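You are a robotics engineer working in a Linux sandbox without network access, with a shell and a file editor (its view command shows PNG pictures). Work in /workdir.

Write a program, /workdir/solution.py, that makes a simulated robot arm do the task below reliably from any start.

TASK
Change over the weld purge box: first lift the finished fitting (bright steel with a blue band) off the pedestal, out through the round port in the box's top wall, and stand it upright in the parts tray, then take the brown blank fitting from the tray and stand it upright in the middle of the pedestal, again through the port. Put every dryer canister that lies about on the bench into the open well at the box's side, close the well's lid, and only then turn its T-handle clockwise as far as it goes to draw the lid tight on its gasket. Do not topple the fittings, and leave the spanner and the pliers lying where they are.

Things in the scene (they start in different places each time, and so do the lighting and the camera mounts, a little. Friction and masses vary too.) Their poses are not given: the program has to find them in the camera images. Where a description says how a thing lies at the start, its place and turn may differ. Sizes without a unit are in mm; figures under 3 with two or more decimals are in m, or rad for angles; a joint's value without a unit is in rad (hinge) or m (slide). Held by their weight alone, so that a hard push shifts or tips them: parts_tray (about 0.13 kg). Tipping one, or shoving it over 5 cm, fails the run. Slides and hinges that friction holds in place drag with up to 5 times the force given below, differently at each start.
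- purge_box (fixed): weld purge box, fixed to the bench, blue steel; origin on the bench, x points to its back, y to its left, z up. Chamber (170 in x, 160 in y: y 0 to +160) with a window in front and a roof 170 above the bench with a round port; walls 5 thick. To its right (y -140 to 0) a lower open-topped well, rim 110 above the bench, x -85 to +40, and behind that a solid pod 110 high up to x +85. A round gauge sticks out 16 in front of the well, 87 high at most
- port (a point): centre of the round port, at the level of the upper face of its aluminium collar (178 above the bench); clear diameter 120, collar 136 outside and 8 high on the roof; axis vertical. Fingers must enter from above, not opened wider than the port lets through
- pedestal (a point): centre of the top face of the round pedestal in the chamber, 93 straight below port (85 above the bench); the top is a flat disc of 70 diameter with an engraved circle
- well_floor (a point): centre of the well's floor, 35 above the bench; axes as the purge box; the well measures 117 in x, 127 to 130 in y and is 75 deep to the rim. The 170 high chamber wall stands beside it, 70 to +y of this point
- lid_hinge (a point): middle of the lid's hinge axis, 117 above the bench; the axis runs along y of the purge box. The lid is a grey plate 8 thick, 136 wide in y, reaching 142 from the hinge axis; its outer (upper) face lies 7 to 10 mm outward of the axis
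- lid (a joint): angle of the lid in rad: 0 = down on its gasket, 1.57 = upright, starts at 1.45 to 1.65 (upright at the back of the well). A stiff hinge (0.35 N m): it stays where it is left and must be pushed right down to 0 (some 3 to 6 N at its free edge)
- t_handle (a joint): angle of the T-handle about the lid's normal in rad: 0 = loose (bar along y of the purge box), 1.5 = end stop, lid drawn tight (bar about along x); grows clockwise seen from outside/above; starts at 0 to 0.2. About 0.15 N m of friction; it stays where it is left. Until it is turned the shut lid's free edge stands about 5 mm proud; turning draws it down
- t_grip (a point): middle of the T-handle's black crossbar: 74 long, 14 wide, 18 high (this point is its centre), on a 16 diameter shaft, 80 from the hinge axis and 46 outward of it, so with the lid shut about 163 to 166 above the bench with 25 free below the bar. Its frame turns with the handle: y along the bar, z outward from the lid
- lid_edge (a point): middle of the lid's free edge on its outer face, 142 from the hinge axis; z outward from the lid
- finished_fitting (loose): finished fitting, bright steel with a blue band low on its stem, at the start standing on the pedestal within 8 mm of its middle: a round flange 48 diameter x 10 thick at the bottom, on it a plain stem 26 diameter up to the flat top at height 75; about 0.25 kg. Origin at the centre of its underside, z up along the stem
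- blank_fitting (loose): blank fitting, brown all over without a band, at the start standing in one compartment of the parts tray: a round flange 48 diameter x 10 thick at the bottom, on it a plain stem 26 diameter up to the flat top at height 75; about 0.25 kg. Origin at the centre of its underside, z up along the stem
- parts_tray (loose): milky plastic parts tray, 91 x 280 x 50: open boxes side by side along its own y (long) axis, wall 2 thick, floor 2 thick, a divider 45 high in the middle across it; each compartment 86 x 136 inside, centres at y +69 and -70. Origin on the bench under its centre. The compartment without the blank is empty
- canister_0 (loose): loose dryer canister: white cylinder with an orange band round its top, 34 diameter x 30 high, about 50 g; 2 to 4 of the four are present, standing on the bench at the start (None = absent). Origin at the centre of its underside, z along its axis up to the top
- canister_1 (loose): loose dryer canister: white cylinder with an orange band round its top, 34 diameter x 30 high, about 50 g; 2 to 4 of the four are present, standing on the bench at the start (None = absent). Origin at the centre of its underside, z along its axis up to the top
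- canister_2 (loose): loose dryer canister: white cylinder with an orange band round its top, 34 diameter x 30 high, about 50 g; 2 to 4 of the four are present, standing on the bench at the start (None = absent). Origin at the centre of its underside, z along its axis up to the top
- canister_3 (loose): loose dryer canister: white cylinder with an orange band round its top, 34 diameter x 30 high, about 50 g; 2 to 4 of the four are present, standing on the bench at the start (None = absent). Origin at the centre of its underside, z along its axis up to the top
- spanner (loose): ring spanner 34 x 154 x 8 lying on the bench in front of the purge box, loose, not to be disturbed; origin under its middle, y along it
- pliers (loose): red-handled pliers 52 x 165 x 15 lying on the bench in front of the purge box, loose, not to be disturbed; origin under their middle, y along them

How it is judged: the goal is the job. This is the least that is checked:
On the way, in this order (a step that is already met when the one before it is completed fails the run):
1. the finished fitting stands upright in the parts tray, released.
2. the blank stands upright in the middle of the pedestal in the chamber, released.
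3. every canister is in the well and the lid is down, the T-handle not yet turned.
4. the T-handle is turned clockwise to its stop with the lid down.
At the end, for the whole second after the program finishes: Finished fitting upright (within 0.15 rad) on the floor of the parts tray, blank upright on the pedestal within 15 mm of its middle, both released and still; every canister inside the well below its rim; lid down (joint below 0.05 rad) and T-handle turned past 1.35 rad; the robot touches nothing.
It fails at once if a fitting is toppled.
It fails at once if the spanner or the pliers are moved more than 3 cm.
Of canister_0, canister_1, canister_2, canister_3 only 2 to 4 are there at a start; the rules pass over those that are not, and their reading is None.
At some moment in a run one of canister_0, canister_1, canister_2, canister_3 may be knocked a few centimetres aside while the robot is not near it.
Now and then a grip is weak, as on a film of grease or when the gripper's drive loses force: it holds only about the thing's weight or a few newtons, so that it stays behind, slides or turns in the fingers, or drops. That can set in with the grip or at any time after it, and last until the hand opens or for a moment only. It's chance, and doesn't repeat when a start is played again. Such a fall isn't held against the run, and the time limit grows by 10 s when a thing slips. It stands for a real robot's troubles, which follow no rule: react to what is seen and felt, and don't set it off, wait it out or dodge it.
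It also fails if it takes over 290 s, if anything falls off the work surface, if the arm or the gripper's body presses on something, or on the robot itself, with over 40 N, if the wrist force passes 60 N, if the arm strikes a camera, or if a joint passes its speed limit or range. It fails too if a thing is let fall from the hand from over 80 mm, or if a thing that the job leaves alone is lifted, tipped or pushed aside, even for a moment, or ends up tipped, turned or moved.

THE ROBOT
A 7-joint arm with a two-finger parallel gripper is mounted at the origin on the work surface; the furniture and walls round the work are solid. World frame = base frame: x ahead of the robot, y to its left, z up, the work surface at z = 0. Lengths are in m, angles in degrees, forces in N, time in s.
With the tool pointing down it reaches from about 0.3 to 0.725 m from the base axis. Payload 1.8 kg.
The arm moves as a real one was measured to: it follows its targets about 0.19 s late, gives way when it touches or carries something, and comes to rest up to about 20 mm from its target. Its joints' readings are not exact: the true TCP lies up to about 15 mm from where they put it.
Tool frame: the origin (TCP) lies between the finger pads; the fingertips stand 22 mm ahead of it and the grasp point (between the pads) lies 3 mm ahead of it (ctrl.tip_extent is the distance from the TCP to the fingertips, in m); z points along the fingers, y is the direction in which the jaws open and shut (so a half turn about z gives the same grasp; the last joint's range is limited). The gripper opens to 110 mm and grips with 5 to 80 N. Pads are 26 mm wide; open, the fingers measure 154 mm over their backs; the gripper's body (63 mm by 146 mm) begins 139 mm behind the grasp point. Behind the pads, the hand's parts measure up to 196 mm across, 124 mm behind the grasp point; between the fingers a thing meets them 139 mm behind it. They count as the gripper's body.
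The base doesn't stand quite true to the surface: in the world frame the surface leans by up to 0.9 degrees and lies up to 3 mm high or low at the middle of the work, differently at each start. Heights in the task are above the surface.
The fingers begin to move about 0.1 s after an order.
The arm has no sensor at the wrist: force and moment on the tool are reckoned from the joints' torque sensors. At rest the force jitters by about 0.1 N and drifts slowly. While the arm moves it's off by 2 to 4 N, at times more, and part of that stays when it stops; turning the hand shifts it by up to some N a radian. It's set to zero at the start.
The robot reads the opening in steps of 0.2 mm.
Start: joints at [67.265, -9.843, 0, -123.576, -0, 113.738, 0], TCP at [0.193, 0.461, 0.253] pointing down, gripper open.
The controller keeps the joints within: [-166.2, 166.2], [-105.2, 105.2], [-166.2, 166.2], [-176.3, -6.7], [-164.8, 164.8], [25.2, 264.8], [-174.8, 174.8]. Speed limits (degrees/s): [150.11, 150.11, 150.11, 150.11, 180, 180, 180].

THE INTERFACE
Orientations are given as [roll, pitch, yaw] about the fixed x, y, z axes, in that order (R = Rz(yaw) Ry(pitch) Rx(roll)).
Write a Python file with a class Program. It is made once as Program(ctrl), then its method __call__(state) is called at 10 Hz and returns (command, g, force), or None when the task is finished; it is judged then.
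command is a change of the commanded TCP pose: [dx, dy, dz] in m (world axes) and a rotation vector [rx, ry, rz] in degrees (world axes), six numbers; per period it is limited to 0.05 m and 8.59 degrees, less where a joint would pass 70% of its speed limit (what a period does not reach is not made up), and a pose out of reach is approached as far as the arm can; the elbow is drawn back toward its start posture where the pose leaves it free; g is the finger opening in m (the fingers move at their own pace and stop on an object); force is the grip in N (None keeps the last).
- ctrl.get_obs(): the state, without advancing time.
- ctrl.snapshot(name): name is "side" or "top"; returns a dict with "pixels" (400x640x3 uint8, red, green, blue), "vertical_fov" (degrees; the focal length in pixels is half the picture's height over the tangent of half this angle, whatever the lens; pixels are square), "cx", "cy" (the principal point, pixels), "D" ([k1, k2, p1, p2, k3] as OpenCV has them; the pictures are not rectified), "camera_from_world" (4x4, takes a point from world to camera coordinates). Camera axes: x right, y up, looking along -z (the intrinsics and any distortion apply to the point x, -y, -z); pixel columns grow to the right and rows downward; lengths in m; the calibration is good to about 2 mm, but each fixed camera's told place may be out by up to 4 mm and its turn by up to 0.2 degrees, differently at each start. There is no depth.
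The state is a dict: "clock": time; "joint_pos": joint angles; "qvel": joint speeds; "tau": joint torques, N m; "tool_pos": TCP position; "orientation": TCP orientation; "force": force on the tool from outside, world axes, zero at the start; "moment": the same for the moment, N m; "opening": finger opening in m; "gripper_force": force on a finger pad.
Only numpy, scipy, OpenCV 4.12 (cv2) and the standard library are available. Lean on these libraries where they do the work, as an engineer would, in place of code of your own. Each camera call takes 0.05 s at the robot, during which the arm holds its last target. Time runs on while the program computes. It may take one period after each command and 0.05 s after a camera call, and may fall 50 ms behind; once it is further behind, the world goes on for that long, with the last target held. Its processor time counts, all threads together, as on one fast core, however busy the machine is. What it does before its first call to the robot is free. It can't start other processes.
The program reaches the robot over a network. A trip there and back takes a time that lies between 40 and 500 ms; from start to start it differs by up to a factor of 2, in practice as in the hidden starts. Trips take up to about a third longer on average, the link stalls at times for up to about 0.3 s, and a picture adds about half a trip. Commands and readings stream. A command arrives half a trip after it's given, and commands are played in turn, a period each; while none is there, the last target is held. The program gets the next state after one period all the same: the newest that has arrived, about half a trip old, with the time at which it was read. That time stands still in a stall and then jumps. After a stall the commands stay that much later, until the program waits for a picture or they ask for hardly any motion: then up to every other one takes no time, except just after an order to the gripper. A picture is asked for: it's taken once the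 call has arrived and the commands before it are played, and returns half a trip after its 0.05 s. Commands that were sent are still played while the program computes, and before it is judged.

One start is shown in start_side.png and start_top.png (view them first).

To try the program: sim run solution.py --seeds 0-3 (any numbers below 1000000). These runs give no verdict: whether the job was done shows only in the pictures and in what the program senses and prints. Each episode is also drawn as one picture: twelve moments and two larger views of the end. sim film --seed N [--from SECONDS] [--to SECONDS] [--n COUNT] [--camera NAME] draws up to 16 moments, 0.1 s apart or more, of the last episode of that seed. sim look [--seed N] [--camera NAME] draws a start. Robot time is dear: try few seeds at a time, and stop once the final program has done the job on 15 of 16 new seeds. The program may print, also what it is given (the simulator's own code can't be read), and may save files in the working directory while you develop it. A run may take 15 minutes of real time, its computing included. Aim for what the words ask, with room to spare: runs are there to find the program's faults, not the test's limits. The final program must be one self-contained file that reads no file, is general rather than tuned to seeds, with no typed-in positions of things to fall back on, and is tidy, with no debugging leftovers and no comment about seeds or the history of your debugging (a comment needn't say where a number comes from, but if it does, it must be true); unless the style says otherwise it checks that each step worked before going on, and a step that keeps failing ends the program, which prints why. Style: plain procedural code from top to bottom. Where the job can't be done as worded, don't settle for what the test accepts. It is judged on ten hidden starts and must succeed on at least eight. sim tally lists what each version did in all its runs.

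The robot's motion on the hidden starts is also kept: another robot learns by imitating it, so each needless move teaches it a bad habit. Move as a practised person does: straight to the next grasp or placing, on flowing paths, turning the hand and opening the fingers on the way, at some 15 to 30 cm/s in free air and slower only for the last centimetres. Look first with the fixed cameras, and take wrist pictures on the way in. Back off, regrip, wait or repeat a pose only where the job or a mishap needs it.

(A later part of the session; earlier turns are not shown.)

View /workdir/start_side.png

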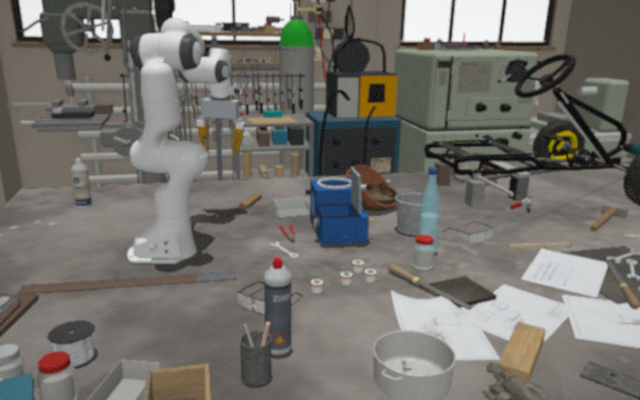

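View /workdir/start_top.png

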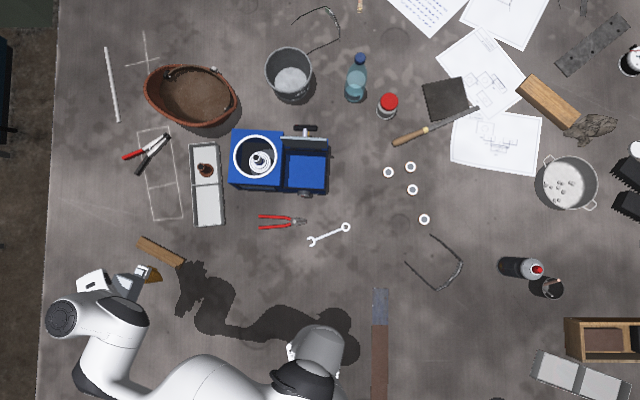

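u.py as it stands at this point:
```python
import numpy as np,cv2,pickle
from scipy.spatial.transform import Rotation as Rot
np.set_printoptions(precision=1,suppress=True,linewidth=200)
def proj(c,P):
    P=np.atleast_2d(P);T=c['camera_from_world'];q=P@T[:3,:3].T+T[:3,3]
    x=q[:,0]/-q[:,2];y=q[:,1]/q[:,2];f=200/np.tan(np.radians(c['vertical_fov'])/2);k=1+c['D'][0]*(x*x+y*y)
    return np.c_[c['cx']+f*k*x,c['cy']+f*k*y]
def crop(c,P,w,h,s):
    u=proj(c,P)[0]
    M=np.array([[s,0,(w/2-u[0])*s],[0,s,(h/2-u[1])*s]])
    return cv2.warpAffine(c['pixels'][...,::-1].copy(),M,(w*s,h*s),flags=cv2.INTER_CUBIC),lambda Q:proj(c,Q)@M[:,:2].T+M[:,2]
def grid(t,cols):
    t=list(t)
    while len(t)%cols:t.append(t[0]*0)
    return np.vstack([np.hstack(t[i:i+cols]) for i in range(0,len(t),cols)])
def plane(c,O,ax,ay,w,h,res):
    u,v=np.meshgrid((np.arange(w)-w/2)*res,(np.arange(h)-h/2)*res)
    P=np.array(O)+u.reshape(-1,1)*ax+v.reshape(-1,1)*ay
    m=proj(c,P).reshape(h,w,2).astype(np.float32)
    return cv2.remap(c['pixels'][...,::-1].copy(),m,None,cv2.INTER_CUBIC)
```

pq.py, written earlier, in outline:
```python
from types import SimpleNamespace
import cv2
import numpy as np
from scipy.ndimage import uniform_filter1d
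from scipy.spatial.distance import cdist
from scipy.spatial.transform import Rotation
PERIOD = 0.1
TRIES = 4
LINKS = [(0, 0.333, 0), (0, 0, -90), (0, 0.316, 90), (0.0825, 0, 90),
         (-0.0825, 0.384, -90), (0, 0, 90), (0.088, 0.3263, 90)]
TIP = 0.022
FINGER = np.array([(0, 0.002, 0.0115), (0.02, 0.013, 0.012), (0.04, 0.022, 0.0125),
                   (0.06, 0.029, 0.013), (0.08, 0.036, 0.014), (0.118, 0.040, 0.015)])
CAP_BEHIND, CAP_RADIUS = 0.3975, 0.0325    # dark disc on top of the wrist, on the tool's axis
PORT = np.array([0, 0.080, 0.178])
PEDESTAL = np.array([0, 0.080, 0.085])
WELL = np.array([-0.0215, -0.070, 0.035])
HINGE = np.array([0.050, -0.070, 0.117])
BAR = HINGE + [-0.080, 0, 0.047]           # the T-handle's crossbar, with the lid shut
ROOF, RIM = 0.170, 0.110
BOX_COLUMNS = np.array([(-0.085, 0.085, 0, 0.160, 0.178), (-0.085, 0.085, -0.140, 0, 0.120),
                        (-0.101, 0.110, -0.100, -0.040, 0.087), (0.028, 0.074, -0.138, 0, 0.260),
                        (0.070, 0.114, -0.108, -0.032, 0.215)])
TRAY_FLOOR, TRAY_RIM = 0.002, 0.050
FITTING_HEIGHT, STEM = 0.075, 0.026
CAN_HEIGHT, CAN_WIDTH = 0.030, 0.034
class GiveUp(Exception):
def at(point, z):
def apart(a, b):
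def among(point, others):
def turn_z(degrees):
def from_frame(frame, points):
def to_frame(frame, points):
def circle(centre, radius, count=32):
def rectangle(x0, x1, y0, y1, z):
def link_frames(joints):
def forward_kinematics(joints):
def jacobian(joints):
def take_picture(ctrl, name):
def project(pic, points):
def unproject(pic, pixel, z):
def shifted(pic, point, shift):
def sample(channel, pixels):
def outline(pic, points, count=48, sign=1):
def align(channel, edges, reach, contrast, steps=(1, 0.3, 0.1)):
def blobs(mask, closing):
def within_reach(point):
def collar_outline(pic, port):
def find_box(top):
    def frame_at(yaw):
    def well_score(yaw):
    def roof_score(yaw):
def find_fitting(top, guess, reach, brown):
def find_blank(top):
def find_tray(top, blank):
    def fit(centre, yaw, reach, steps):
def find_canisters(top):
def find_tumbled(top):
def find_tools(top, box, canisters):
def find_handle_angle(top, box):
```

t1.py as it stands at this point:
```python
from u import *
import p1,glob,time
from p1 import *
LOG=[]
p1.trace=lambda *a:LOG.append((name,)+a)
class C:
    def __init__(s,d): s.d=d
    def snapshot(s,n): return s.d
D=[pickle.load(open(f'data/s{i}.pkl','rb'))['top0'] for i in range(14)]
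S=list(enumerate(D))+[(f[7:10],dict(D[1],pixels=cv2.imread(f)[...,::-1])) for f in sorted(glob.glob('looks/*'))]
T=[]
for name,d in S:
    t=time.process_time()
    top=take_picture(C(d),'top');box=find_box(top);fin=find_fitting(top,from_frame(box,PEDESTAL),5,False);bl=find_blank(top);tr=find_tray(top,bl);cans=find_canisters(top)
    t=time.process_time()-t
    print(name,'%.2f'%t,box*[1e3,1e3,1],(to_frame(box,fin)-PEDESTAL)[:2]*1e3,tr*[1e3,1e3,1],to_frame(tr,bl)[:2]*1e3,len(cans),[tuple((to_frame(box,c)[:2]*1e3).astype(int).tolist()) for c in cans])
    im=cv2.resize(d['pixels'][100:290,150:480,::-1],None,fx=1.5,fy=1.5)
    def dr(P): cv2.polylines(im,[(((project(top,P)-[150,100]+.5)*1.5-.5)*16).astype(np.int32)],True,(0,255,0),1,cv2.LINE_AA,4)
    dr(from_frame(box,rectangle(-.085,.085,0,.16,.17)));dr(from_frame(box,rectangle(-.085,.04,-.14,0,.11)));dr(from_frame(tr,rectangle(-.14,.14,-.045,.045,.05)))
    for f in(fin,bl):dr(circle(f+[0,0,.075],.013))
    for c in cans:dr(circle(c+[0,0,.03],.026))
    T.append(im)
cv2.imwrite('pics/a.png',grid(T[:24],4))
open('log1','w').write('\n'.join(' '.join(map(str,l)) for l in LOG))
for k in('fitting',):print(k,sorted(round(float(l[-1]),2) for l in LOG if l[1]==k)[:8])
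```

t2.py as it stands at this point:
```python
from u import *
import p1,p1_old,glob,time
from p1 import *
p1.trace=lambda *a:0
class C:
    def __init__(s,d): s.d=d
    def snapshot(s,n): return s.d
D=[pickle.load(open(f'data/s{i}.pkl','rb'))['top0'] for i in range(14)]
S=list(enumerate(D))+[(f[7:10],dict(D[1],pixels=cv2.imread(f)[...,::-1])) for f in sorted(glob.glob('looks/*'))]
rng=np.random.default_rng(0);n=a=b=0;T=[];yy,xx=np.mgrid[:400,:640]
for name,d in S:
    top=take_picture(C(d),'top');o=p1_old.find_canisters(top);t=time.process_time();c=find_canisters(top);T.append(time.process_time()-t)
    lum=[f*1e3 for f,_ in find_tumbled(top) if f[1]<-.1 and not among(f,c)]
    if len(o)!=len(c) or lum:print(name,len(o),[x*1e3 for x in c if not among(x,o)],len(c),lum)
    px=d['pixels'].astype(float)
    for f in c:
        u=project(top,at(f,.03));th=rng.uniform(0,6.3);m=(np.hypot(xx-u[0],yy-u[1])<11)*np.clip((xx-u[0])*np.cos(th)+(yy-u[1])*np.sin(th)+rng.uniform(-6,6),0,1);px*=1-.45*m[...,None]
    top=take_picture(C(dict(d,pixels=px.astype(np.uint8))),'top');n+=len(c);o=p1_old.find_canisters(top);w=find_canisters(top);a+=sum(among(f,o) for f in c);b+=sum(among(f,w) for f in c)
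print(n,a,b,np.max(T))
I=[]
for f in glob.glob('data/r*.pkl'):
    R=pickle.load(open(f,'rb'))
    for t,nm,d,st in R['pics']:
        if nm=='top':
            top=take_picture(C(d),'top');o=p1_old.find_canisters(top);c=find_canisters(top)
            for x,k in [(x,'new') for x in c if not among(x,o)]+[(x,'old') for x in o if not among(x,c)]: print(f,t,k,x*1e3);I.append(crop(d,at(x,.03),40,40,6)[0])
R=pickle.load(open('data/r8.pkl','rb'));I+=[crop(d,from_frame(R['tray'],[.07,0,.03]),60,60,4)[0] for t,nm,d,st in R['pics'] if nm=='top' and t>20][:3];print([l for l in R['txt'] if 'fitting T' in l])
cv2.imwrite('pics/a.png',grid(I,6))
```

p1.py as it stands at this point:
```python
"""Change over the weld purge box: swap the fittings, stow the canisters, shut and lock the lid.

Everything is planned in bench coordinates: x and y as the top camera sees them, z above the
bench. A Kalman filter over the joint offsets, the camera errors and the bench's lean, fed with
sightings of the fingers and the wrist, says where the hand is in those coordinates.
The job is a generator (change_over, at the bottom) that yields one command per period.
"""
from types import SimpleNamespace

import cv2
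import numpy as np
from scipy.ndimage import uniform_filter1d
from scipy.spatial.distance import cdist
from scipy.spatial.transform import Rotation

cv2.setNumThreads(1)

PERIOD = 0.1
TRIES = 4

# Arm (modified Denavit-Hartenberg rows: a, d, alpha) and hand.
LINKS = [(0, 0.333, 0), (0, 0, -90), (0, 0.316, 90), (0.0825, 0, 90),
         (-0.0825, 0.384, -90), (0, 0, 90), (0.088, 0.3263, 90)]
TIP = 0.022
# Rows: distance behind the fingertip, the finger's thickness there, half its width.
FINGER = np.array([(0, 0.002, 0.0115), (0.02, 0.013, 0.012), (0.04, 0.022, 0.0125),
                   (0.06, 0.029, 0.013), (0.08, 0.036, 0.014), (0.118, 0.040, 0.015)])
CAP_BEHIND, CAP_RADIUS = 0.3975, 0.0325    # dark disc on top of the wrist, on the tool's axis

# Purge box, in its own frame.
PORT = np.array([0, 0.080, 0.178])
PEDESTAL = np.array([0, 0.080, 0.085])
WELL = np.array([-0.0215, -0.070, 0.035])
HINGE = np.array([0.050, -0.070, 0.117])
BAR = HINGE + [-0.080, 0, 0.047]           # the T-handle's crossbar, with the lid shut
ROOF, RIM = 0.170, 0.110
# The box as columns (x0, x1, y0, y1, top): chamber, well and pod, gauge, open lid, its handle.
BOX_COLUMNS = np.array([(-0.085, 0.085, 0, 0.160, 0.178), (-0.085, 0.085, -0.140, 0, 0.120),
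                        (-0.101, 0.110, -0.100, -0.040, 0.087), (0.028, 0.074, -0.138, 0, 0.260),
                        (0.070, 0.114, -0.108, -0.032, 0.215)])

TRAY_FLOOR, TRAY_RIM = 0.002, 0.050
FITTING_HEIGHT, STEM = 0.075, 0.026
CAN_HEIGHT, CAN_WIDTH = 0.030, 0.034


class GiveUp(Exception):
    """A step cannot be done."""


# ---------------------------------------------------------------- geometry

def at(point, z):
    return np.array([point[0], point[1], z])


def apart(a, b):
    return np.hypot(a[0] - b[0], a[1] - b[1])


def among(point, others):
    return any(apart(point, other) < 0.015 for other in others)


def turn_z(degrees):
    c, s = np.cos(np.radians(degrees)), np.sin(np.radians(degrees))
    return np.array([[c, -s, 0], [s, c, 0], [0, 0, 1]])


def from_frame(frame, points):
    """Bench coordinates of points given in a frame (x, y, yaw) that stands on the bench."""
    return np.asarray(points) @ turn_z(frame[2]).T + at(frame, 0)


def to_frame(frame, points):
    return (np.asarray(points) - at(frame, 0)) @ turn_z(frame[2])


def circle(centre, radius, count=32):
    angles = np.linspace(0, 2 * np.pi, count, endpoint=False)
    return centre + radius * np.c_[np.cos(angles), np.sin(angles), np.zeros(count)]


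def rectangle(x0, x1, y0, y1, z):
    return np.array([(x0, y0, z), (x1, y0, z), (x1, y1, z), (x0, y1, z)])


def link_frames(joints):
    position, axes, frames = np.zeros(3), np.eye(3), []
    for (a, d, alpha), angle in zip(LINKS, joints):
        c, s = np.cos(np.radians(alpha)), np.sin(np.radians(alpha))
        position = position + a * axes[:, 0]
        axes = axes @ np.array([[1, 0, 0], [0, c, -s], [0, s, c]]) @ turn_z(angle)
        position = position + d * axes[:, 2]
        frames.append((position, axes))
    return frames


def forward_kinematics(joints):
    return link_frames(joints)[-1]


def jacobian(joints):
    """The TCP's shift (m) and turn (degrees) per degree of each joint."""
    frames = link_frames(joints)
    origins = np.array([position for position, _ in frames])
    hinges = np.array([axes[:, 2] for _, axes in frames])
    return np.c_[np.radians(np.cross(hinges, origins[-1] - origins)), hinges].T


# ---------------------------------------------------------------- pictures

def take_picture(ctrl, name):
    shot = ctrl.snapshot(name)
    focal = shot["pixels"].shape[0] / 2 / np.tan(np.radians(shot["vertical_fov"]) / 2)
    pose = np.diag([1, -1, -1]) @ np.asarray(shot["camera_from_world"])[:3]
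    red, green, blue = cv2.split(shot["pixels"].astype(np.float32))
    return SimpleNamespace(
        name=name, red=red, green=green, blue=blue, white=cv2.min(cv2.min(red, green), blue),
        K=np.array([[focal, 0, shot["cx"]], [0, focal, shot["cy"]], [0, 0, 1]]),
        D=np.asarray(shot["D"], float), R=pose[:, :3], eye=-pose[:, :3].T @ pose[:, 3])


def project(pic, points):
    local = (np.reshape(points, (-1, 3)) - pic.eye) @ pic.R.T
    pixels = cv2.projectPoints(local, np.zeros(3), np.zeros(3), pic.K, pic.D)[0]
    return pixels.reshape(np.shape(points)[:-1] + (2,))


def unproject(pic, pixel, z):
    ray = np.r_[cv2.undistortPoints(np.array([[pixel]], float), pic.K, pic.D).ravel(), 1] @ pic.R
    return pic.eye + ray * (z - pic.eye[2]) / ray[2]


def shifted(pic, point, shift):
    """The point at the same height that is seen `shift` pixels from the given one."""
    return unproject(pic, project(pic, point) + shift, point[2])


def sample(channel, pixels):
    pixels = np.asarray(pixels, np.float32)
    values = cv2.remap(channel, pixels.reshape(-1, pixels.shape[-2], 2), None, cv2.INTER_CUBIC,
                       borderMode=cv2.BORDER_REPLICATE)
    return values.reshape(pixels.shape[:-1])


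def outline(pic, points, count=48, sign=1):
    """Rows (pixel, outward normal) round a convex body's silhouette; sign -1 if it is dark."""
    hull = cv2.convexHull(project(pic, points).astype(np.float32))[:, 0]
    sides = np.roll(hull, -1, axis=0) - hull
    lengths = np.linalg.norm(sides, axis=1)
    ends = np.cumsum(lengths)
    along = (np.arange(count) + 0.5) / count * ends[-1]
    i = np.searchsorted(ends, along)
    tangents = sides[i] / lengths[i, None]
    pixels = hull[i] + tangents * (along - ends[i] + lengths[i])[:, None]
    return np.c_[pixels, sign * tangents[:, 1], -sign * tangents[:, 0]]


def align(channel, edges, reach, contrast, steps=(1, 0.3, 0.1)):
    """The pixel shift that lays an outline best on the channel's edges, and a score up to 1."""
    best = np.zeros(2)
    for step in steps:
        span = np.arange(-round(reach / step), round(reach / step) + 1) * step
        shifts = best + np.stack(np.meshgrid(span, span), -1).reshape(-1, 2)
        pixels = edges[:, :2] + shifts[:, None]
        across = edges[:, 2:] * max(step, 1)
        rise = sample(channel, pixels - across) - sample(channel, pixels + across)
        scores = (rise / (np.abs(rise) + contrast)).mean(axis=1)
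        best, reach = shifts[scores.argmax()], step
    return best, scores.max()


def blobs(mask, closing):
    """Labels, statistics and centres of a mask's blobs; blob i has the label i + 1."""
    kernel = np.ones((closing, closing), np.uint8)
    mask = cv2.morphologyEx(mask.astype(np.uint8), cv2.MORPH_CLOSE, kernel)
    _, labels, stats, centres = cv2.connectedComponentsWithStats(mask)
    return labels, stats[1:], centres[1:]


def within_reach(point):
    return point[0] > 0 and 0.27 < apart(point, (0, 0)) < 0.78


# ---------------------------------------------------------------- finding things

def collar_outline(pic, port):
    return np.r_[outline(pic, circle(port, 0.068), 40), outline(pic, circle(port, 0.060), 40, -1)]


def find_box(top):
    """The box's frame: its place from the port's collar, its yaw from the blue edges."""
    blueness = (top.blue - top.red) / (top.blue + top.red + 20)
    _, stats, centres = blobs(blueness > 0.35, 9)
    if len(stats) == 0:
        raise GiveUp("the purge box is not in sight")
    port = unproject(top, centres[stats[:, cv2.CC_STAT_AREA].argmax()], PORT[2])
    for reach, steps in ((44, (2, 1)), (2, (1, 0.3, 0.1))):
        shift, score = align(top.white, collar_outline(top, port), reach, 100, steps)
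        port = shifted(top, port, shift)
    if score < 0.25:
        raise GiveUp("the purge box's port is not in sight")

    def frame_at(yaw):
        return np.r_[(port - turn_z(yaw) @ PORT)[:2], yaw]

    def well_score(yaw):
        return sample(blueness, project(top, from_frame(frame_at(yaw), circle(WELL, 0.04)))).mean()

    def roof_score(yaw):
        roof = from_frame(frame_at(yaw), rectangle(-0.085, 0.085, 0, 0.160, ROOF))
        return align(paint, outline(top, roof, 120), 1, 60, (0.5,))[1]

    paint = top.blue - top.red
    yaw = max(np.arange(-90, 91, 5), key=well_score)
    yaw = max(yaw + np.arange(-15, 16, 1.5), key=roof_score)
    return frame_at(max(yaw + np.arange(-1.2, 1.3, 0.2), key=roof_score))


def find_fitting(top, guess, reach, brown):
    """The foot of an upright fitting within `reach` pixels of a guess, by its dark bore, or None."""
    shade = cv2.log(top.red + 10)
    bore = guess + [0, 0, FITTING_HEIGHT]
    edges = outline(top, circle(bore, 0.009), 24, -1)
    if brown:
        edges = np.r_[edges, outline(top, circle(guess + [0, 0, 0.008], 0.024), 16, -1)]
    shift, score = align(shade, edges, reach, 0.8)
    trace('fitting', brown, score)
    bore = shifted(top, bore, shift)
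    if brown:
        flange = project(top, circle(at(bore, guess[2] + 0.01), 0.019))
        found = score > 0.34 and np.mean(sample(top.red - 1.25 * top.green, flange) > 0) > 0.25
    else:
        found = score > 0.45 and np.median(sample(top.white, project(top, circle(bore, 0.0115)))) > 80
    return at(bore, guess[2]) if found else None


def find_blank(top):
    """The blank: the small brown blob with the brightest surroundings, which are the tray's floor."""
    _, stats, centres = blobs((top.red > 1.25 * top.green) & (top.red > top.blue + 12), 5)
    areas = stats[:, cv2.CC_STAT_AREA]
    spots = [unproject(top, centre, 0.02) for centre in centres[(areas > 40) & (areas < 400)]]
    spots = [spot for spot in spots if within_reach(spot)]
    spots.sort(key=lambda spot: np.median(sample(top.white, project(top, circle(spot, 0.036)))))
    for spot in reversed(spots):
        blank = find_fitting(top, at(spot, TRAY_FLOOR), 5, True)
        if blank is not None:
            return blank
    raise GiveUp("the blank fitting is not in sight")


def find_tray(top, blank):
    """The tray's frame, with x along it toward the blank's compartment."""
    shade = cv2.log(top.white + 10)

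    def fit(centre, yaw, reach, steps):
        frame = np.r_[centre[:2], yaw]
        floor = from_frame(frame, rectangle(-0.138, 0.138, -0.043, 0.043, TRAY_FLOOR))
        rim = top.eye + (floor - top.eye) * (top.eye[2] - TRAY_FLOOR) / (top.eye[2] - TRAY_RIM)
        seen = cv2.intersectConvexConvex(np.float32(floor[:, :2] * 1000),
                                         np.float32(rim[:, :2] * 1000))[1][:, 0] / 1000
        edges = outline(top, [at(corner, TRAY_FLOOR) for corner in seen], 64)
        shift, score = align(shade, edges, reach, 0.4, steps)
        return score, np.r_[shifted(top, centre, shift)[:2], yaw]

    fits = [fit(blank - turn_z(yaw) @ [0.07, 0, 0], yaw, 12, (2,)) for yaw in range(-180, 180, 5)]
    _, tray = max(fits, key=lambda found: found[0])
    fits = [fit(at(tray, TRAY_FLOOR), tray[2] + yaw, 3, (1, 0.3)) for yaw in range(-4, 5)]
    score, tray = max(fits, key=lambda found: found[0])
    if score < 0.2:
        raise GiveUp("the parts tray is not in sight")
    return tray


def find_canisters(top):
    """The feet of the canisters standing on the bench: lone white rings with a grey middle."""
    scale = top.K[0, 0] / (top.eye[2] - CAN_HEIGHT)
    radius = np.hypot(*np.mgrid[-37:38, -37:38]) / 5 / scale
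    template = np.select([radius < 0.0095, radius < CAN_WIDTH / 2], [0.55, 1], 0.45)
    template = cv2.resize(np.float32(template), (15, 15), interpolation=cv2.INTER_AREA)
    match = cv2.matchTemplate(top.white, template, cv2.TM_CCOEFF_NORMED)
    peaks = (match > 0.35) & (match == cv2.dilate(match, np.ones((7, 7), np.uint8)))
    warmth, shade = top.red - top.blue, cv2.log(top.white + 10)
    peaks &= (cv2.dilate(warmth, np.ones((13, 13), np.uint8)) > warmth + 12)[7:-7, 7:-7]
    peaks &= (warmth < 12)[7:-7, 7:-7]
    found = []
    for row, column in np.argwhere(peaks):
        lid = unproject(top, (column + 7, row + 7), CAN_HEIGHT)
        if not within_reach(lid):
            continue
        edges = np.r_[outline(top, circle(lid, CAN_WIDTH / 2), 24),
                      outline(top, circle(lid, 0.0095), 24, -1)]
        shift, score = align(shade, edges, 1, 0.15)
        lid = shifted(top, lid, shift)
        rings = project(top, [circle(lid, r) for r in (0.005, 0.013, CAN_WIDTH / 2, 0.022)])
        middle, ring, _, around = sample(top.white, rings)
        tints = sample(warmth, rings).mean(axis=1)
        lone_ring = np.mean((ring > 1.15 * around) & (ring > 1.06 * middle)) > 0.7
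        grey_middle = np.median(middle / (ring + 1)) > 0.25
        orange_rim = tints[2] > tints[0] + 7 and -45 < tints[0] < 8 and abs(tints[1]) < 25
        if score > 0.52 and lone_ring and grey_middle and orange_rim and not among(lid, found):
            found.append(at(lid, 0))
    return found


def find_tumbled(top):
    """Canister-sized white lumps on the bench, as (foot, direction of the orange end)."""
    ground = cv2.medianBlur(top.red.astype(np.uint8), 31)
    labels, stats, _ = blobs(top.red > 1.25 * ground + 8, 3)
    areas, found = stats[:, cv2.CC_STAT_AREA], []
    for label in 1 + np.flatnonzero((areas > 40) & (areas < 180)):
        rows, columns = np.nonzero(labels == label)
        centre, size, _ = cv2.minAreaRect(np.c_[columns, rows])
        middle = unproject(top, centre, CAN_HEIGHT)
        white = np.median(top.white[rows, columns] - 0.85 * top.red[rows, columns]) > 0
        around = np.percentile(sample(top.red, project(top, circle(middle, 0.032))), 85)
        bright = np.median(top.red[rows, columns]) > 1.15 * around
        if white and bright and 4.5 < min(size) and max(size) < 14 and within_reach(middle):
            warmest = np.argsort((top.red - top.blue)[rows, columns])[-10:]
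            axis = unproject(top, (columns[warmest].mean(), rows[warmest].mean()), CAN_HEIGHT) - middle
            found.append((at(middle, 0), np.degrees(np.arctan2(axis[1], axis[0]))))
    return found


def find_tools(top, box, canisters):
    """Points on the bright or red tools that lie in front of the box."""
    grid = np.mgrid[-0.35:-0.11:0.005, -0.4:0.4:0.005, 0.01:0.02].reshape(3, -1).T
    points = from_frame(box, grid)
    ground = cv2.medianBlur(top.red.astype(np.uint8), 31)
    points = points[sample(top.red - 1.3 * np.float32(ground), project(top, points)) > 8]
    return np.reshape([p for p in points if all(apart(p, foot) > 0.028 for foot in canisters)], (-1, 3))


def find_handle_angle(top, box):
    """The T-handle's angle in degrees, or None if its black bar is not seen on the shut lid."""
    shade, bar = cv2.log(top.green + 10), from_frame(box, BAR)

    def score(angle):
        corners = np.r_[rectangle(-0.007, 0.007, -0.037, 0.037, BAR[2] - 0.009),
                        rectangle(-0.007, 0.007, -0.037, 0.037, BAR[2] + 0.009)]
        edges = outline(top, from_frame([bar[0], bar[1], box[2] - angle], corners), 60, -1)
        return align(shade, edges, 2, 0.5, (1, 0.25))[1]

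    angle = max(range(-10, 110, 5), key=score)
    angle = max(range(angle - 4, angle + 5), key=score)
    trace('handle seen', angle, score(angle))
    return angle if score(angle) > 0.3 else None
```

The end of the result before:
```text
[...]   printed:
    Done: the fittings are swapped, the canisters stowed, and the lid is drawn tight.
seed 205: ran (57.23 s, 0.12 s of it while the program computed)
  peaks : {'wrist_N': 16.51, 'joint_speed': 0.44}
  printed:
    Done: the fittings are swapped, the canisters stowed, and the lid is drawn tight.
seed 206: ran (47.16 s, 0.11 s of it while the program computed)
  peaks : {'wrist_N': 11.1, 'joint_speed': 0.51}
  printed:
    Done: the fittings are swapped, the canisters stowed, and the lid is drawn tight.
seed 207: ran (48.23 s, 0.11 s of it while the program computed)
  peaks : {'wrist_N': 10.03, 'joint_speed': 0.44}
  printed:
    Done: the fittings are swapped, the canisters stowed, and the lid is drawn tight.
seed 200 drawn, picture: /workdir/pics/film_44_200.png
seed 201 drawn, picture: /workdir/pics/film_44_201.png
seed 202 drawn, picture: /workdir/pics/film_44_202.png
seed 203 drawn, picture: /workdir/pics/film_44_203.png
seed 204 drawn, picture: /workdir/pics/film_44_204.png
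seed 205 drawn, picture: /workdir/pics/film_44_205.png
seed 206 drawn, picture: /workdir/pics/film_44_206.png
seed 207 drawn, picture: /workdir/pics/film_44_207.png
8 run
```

```bash
cd /workdir; sim run solution.py --seeds 208-215 | sed 's/(forces smoothed.*limit)//' | tee fin2.txt; sim tally; python3 - <<'E'
from u import *
import glob
F=sorted(glob.glob('pics/film_*_2[01]?.png'),key=lambda f:f[-7:])
cv2.imwrite('pics/a.png',grid([cv2.resize(cv2.imread(f)[770:1000,120:470],None,fx=1.4,fy=1.4,interpolation=cv2.INTER_CUBIC) for f in F],4))
E
```

View /workdir/pics/a.png

```text
seed 208: ran (49.0 s, 0.12 s of it while the program computed)
  peaks : {'wrist_N': 11.79, 'joint_speed': 0.44}
  printed:
    Done: the fittings are swapped, the canisters stowed, and the lid is drawn tight.
seed 209: ran (108.79 s, 0.18 s of it while the program computed)
  peaks : {'wrist_N': 13.25, 'joint_speed': 0.39}
  printed:
    A canister is not in the fingers; looking for it.
    A canister is not in the fingers; looking for it.
    A canister is not in the fingers; looking for it.
    A canister is not in the fingers; looking for it.
    A canister is not in the fingers; looking for it.
    A canister is not in the fingers; looking for it.
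    A canister is not in the fingers; looking for it.
    A canister is not in the fingers; looking for it.
    Stopped: the canisters keep getting away.
seed 210: ran (64.25 s, 0.13 s of it while the program computed)
  peaks : {'wrist_N': 11.94, 'joint_speed': 0.44}
  printed:
    Done: the fittings are swapped, the canisters stowed, and the lid is drawn tight.
seed 211: ran (57.73 s, 0.14 s of it while the program computed)
  peaks : {'wrist_N': 16.21, 'joint_speed': 0.44}
  printed:
    Done: the fittings are swapped, the canisters stowed, and the lid is drawn tight.
seed 212: ran (57.49 s, 0.12 s of it while the program computed)
  peaks : {'wrist_N': 22.09, 'joint_speed': 0.44}
  printed:
    The grip has faded; taking a fresh hold.
    Done: the fittings are swapped, the canisters stowed, and the lid is drawn tight.
seed 213: ran (63.4 s, 0.12 s of it while the program computed)
  peaks : {'wrist_N': 11.66, 'joint_speed': 0.44}
  printed:
    Done: the fittings are swapped, the canisters stowed, and the lid is drawn tight.
seed 214: ran (49.77 s, 0.13 s of it while the program computed)
  peaks : {'wrist_N': 12.77, 'joint_speed': 0.43}
  printed:
    Done: the fittings are swapped, the canisters stowed, and the lid is drawn tight.
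seed 215: ran (64.38 s, 0.12 s of it while the program computed)
  peaks : {'wrist_N': 13.55, 'joint_speed': 0.56}
  printed:
    Done: the fittings are swapped, the canisters stowed, and the lid is drawn tight.
seed 208 drawn, picture: /workdir/pics/film_52_208.png
seed 209 drawn, picture: /workdir/pics/film_52_209.png
seed 210 drawn, picture: /workdir/pics/film_52_210.png
seed 211 drawn, picture: /workdir/pics/film_52_211.png
seed 212 drawn, picture: /workdir/pics/film_52_212.png
seed 213 drawn, picture: /workdir/pics/film_52_213.png
seed 214 drawn, picture: /workdir/pics/film_52_214.png
seed 215 drawn, picture: /workdir/pics/film_52_215.png
8 run
version 1, cap.py: 2 runs, on seeds 0-1; peak wrist force 0 N, highest fall 0 mm, largest shift of a thing to be left alone 0 mm
version 2, cap.py: 12 runs, on seeds 2-13; peak wrist force 0 N, highest fall 0 mm, largest shift of a thing to be left alone 0 mm
version 3, ex1.py: 1 runs, on seeds 2; peak wrist force 20 N, highest fall 0 mm, largest shift of a thing to be left alone 0 mm
version 4, dev.py: 1 runs, on seeds 2; peak wrist force 13 N, highest fall 0 mm, largest shift of a thing to be left alone 0 mm
version 5, dev.py: 4 runs, on seeds 0-3; peak wrist force 39 N, highest fall 0 mm, largest shift of a thing to be left alone 0 mm
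version 6, dev.py: 6 runs, on seeds 0-5; peak wrist force 18 N, highest fall 9 mm, largest shift of a thing to be left alone 0 mm
version 7, dev.py: 6 runs, on seeds 6-11; peak wrist force 24 N, highest fall 107 mm, largest shift of a thing to be left alone 0 mm
version 8, dev.py: 4 runs, on seeds 6-8,10; peak wrist force 18 N, highest fall 60 mm, largest shift of a thing to be left alone 0 mm
version 9, solution.py as it stands: 16 runs, on seeds 200-215; peak wrist force 22 N, highest fall 13 mm, largest shift of a thing to be left alone 0 mm
```

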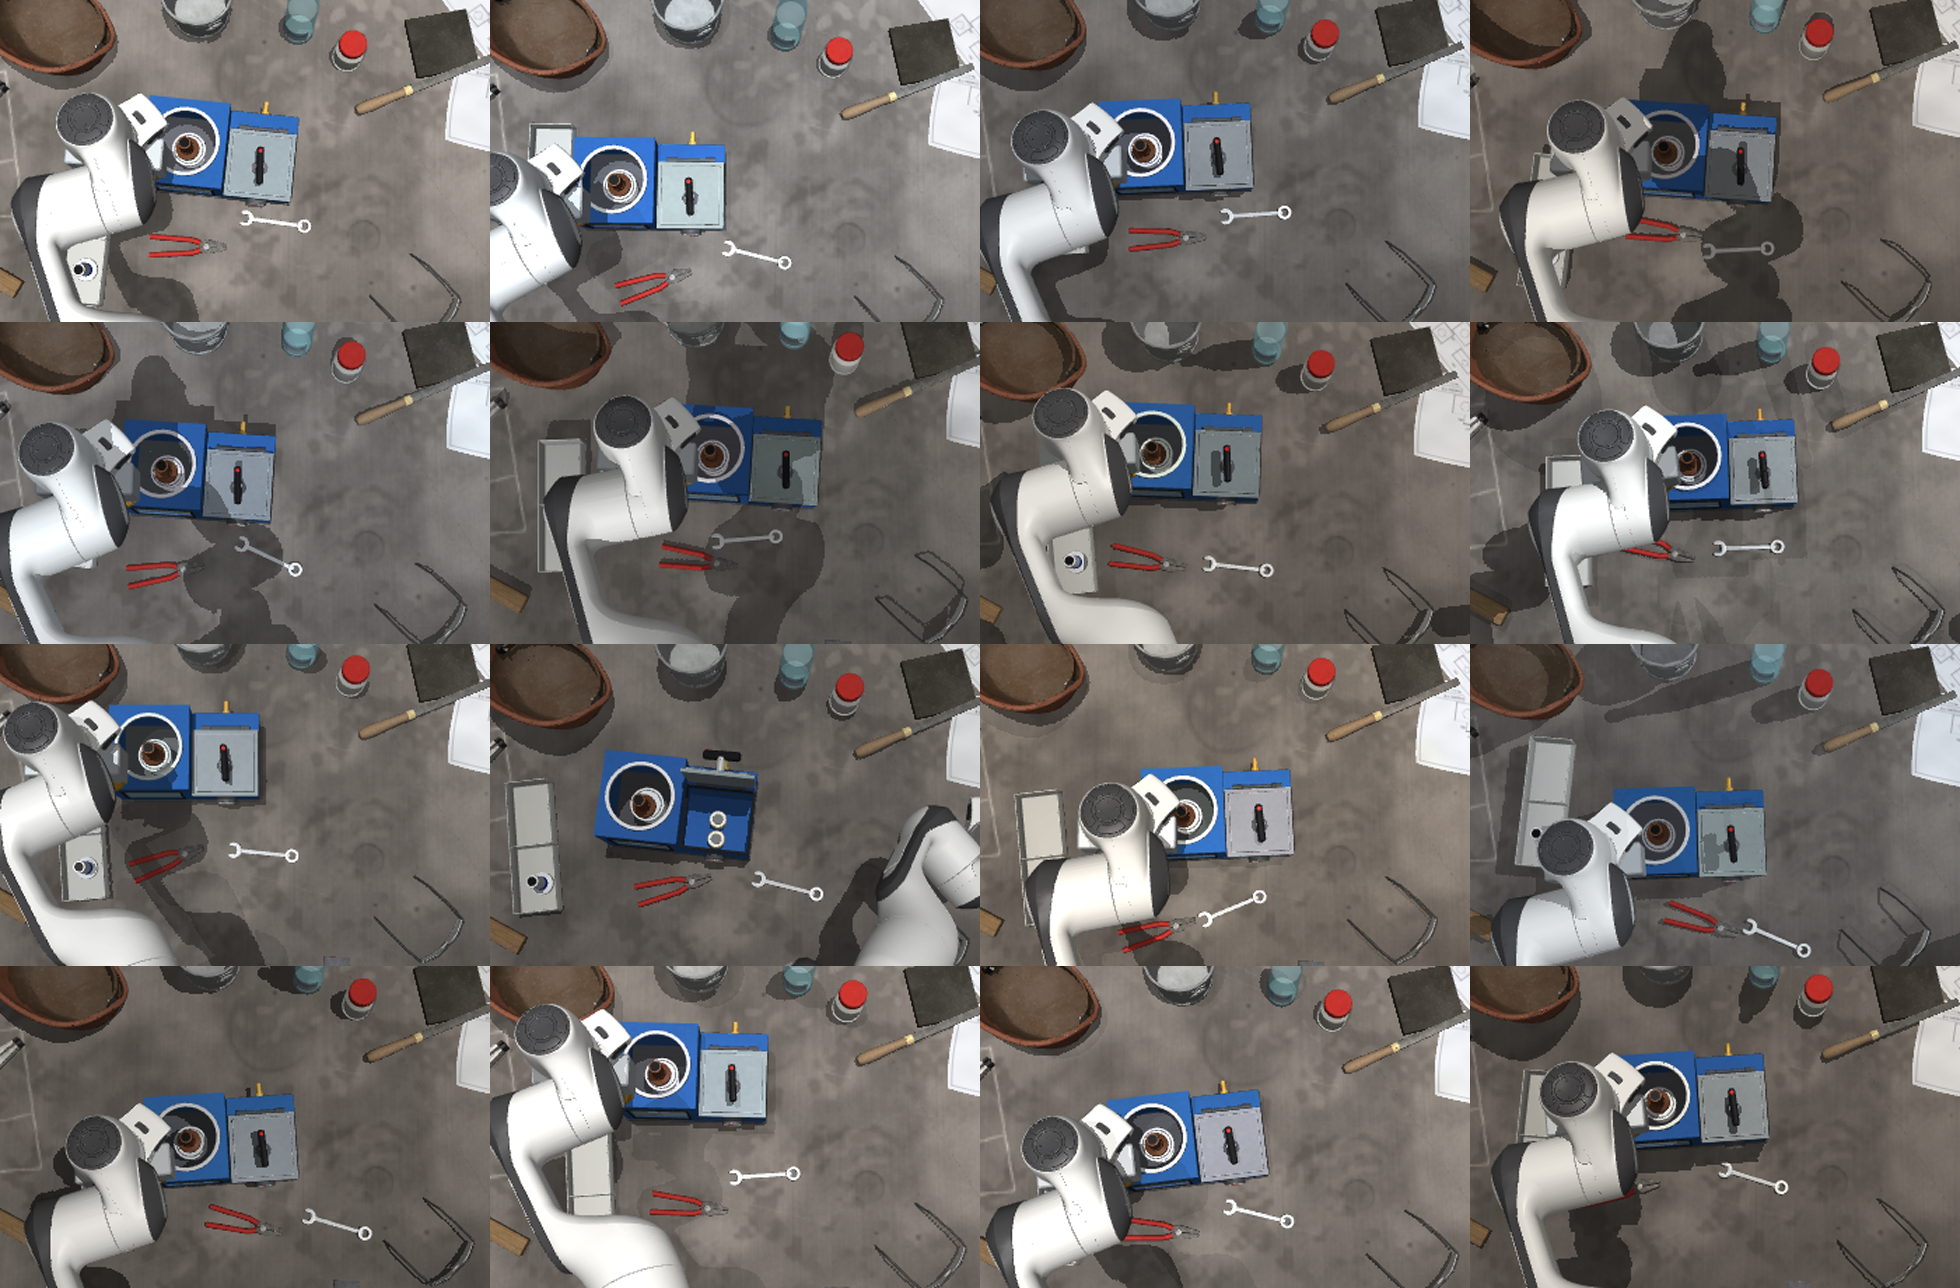

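```bash
cd /workdir; for s in $(seq 200 260); do f=$(sim look --seed $s --camera top | sed 's/picture: //'); mv $f looks/t$s.png; done; sed 's/^        if score > 0.52 and lone_ring/        if score>.4: Q.append((lid,match[row,column],score,np.mean((ring > 1.15 * around) \& (ring > 1.06 * middle)),np.median(middle\/(ring+1)),tints,np.median(ring),lone_ring and grey_middle and orange_rim and score>.52))\n&/' p1.py > pq.py; echo "Q=[]" >> pq.py; python3 - <<'E'
from u import *
from pq import *
import glob
np.set_printoptions(precision=2)
class C:
    def __init__(s,d): s.d=d
    def snapshot(s,n): return s.d
D=pickle.load(open('data/s1.pkl','rb'))['top0'];A=[]
S=[(f,dict(D,pixels=cv2.imread(f)[...,::-1])) for f in sorted(glob.glob('looks/*'))]
for f in glob.glob('data/r*.pkl'): S+=[(f,d) for t,n,d,_ in pickle.load(open(f,'rb'))['pics'] if n=='top']
for f,d in S:
    Q.clear();find_canisters(take_picture(C(d),'top'));A+=[(q,f,d) for q in Q]
A.sort(key=lambda a:a[0][2]);B=[a for a in A if (a[0][2]<.76 and (a[0][3]>.66 or a[0][2]>.5)) or '209' in a[1]];B=B[-48:]
for q,f,d in B:print(f,q[0][:2],np.array(q[1:5]),q[5].round(),round(q[6]),q[7])
G=np.array([[*a[0][1:5],a[0][5][2]-a[0][5][0],a[0][5][2]-a[0][5][1],a[0][6]] for a in A if a[0][2]>=.76 and a[0][7]]);print(len(G),np.sort(G,0)[:4])
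cv2.imwrite('pics/a.png',grid([crop(d,q[0],40,40,4)[0] for q,f,d in B],12))
E
```

View /workdir/pics/a.png

View /workdir/pics/film_52_209.png

```text
data/r8.pkl [ 0.48 -0.35] [0.9  0.74 1.   0.78] [-7. -8.  8. 26.] 250 True
data/r5.pkl [ 0.6  -0.23] [0.8  0.74 1.   0.74] [-6. -7. 12. 16.] 249 True
looks/t214.png [ 0.36 -0.2 ] [0.88 0.74 1.   0.77] [-13.  -6.  14.   9.] 250 True
data/r5.pkl [ 0.6  -0.23] [0.81 0.74 1.   0.74] [-6. -6. 11. 16.] 250 True
data/r5.pkl [ 0.6  -0.23] [0.81 0.74 1.   0.74] [-6. -7. 11. 16.] 250 True
looks/t116.png [ 0.46 -0.48] [0.87 0.74 1.   0.7 ] [-9. -5. 12. 11.] 242 True
data/r5.pkl [ 0.6  -0.23] [0.81 0.74 1.   0.74] [-6. -7. 11. 16.] 250 True
data/r8.pkl [ 0.58 -0.37] [0.87 0.74 1.   0.77] [-9. -8.  7. 24.] 248 True
data/r9.pkl [ 0.58 -0.35] [0.84 0.74 1.   0.76] [-8. -4. 21. 10.] 252 True
data/r9.pkl [ 0.58 -0.35] [0.84 0.74 1.   0.76] [-8. -4. 21. 10.] 253 True
data/r9.pkl [ 0.58 -0.35] [0.84 0.74 1.   0.76] [-8. -4. 21. 10.] 252 True
looks/t114.png [ 0.34 -0.31] [0.87 0.74 1.   0.75] [-19.  -4.  14.  13.] 252 True
looks/t120.png [ 0.5  -0.32] [0.84 0.74 1.   0.77] [-24.  -5.  19.   3.] 250 True
data/r9.pkl [ 0.58 -0.35] [0.84 0.74 1.   0.76] [-8. -4. 21. 11.] 253 True
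looks/t130.png [ 0.51 -0.43] [0.83 0.74 1.   0.73] [-25.  -2.  16.   3.] 253 True
looks/t120.png [ 0.46 -0.26] [0.89 0.74 1.   0.77] [-25.  -5.  20.   5.] 253 True
data/r8.pkl [ 0.59 -0.37] [0.87 0.74 1.   0.76] [-9. -8.  7. 24.] 247 True
data/r6.pkl [ 0.49 -0.51] [0.81 0.74 1.   0.68] [-27.  -4.  14.  10.] 242 True
looks/t201.png [ 0.42 -0.38] [0.84 0.75 1.   0.74] [-25.  -2.  22.   2.] 245 True
data/r5.pkl [ 0.58 -0.29] [0.86 0.75 1.   0.74] [-7. -6. 13. 15.] 251 True
looks/t213.png [ 0.52 -0.46] [0.9  0.75 1.   0.72] [-13.  -5.  13.  14.] 249 True
data/r9.pkl [ 0.41 -0.48] [0.84 0.75 1.   0.72] [-8. -3. 13. 14.] 250 True
data/r5.pkl [ 0.58 -0.29] [0.86 0.75 1.   0.74] [-7. -7. 14. 14.] 251 True
data/r9.pkl [ 0.41 -0.48] [0.84 0.75 1.   0.72] [-9. -3. 13. 14.] 250 True
data/r9.pkl [ 0.41 -0.48] [0.84 0.75 1.   0.72] [-9. -3. 13. 14.] 251 True
data/r5.pkl [ 0.58 -0.29] [0.86 0.75 1.   0.74] [-7. -7. 13. 15.] 251 True
data/r9.pkl [ 0.41 -0.48] [0.84 0.75 1.   0.73] [-9. -3. 13. 14.] 251 True
data/r5.pkl [ 0.58 -0.29] [0.86 0.75 1.   0.74] [-7. -7. 13. 15.] 250 True
data/r9.pkl [ 0.41 -0.48] [0.84 0.75 1.   0.73] [-9. -3. 13. 14.] 250 True
looks/t201.png [ 0.43 -0.3 ] [0.84 0.75 1.   0.75] [-25.  -3.  20.   2.] 246 True
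looks/t201.png [ 0.35 -0.35] [0.86 0.75 1.   0.74] [-26.  -2.  21.   3.] 246 True
looks/t136.png [ 0.48 -0.3 ] [0.9  0.75 1.   0.74] [-17.  -3.  22.   8.] 253 True
data/r9.pkl [ 0.36 -0.44] [0.84 0.75 1.   0.73] [-8. -3. 12. 12.] 252 True
looks/t130.png [ 0.41 -0.34] [0.88 0.75 1.   0.75] [-25.  -2.  19.   3.] 254 True
data/r9.pkl [ 0.36 -0.44] [0.84 0.76 1.   0.73] [-8. -3. 12. 12.] 252 True
looks/t213.png [ 0.42 -0.29] [0.9  0.76 1.   0.73] [-13.  -6.   9.  11.] 250 True
data/r6.pkl [ 0.49 -0.51] [0.82 0.76 1.   0.66] [-26.  -5.  14.  10.] 236 True
data/r6.pkl [ 0.49 -0.51] [0.82 0.76 1.   0.67] [-26.  -5.  15.   9.] 237 True
looks/t136.png [ 0.42 -0.35] [0.89 0.76 1.   0.74] [-18.  -2.  19.   9.] 252 True
looks/t144.png [ 0.55 -0.23] [0.88 0.76 1.   0.73] [-15.  -4.  19.  10.] 249 True
looks/t213.png [ 0.43 -0.36] [0.9  0.76 1.   0.73] [-12.  -5.   9.   9.] 248 True
data/r6.pkl [ 0.49 -0.51] [0.82 0.76 1.   0.66] [-26.  -5.  14.  10.] 236 True
data/r6.pkl [ 0.43 -0.25] [0.87 0.76 1.   0.72] [-26.  -4.  13.   6.] 245 True
looks/t232.png [ 0.31 -0.26] [0.92 0.76 1.   0.72] [-19.  -5.  16.   9.] 252 True
looks/t209.png [ 0.38 -0.54] [0.82 0.81 1.   0.53] [-11.  -4.  16.   7.] 246 True
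looks/t209.png [ 0.39 -0.47] [0.9  0.82 1.   0.53] [-10.  -4.   9.  12.] 248 True
looks/t209.png [ 0.38 -0.27] [0.92 0.83 1.   0.55] [-12.  -3.  15.   6.] 252 True
looks/t209.png [ 0.42 -0.37] [0.9  0.83 1.   0.54] [-12.  -4.  17.   8.] 251 True
415 [[  0.75   0.76   0.94   0.39  14.76   6.22 135.24]
 [  0.78   0.76   0.94   0.41  15.01   6.26 142.58]
 [  0.8    0.76   1.     0.43  15.55   9.14 142.86]
 [  0.81   0.76   1.     0.43  16.84  10.16 165.08]]
```

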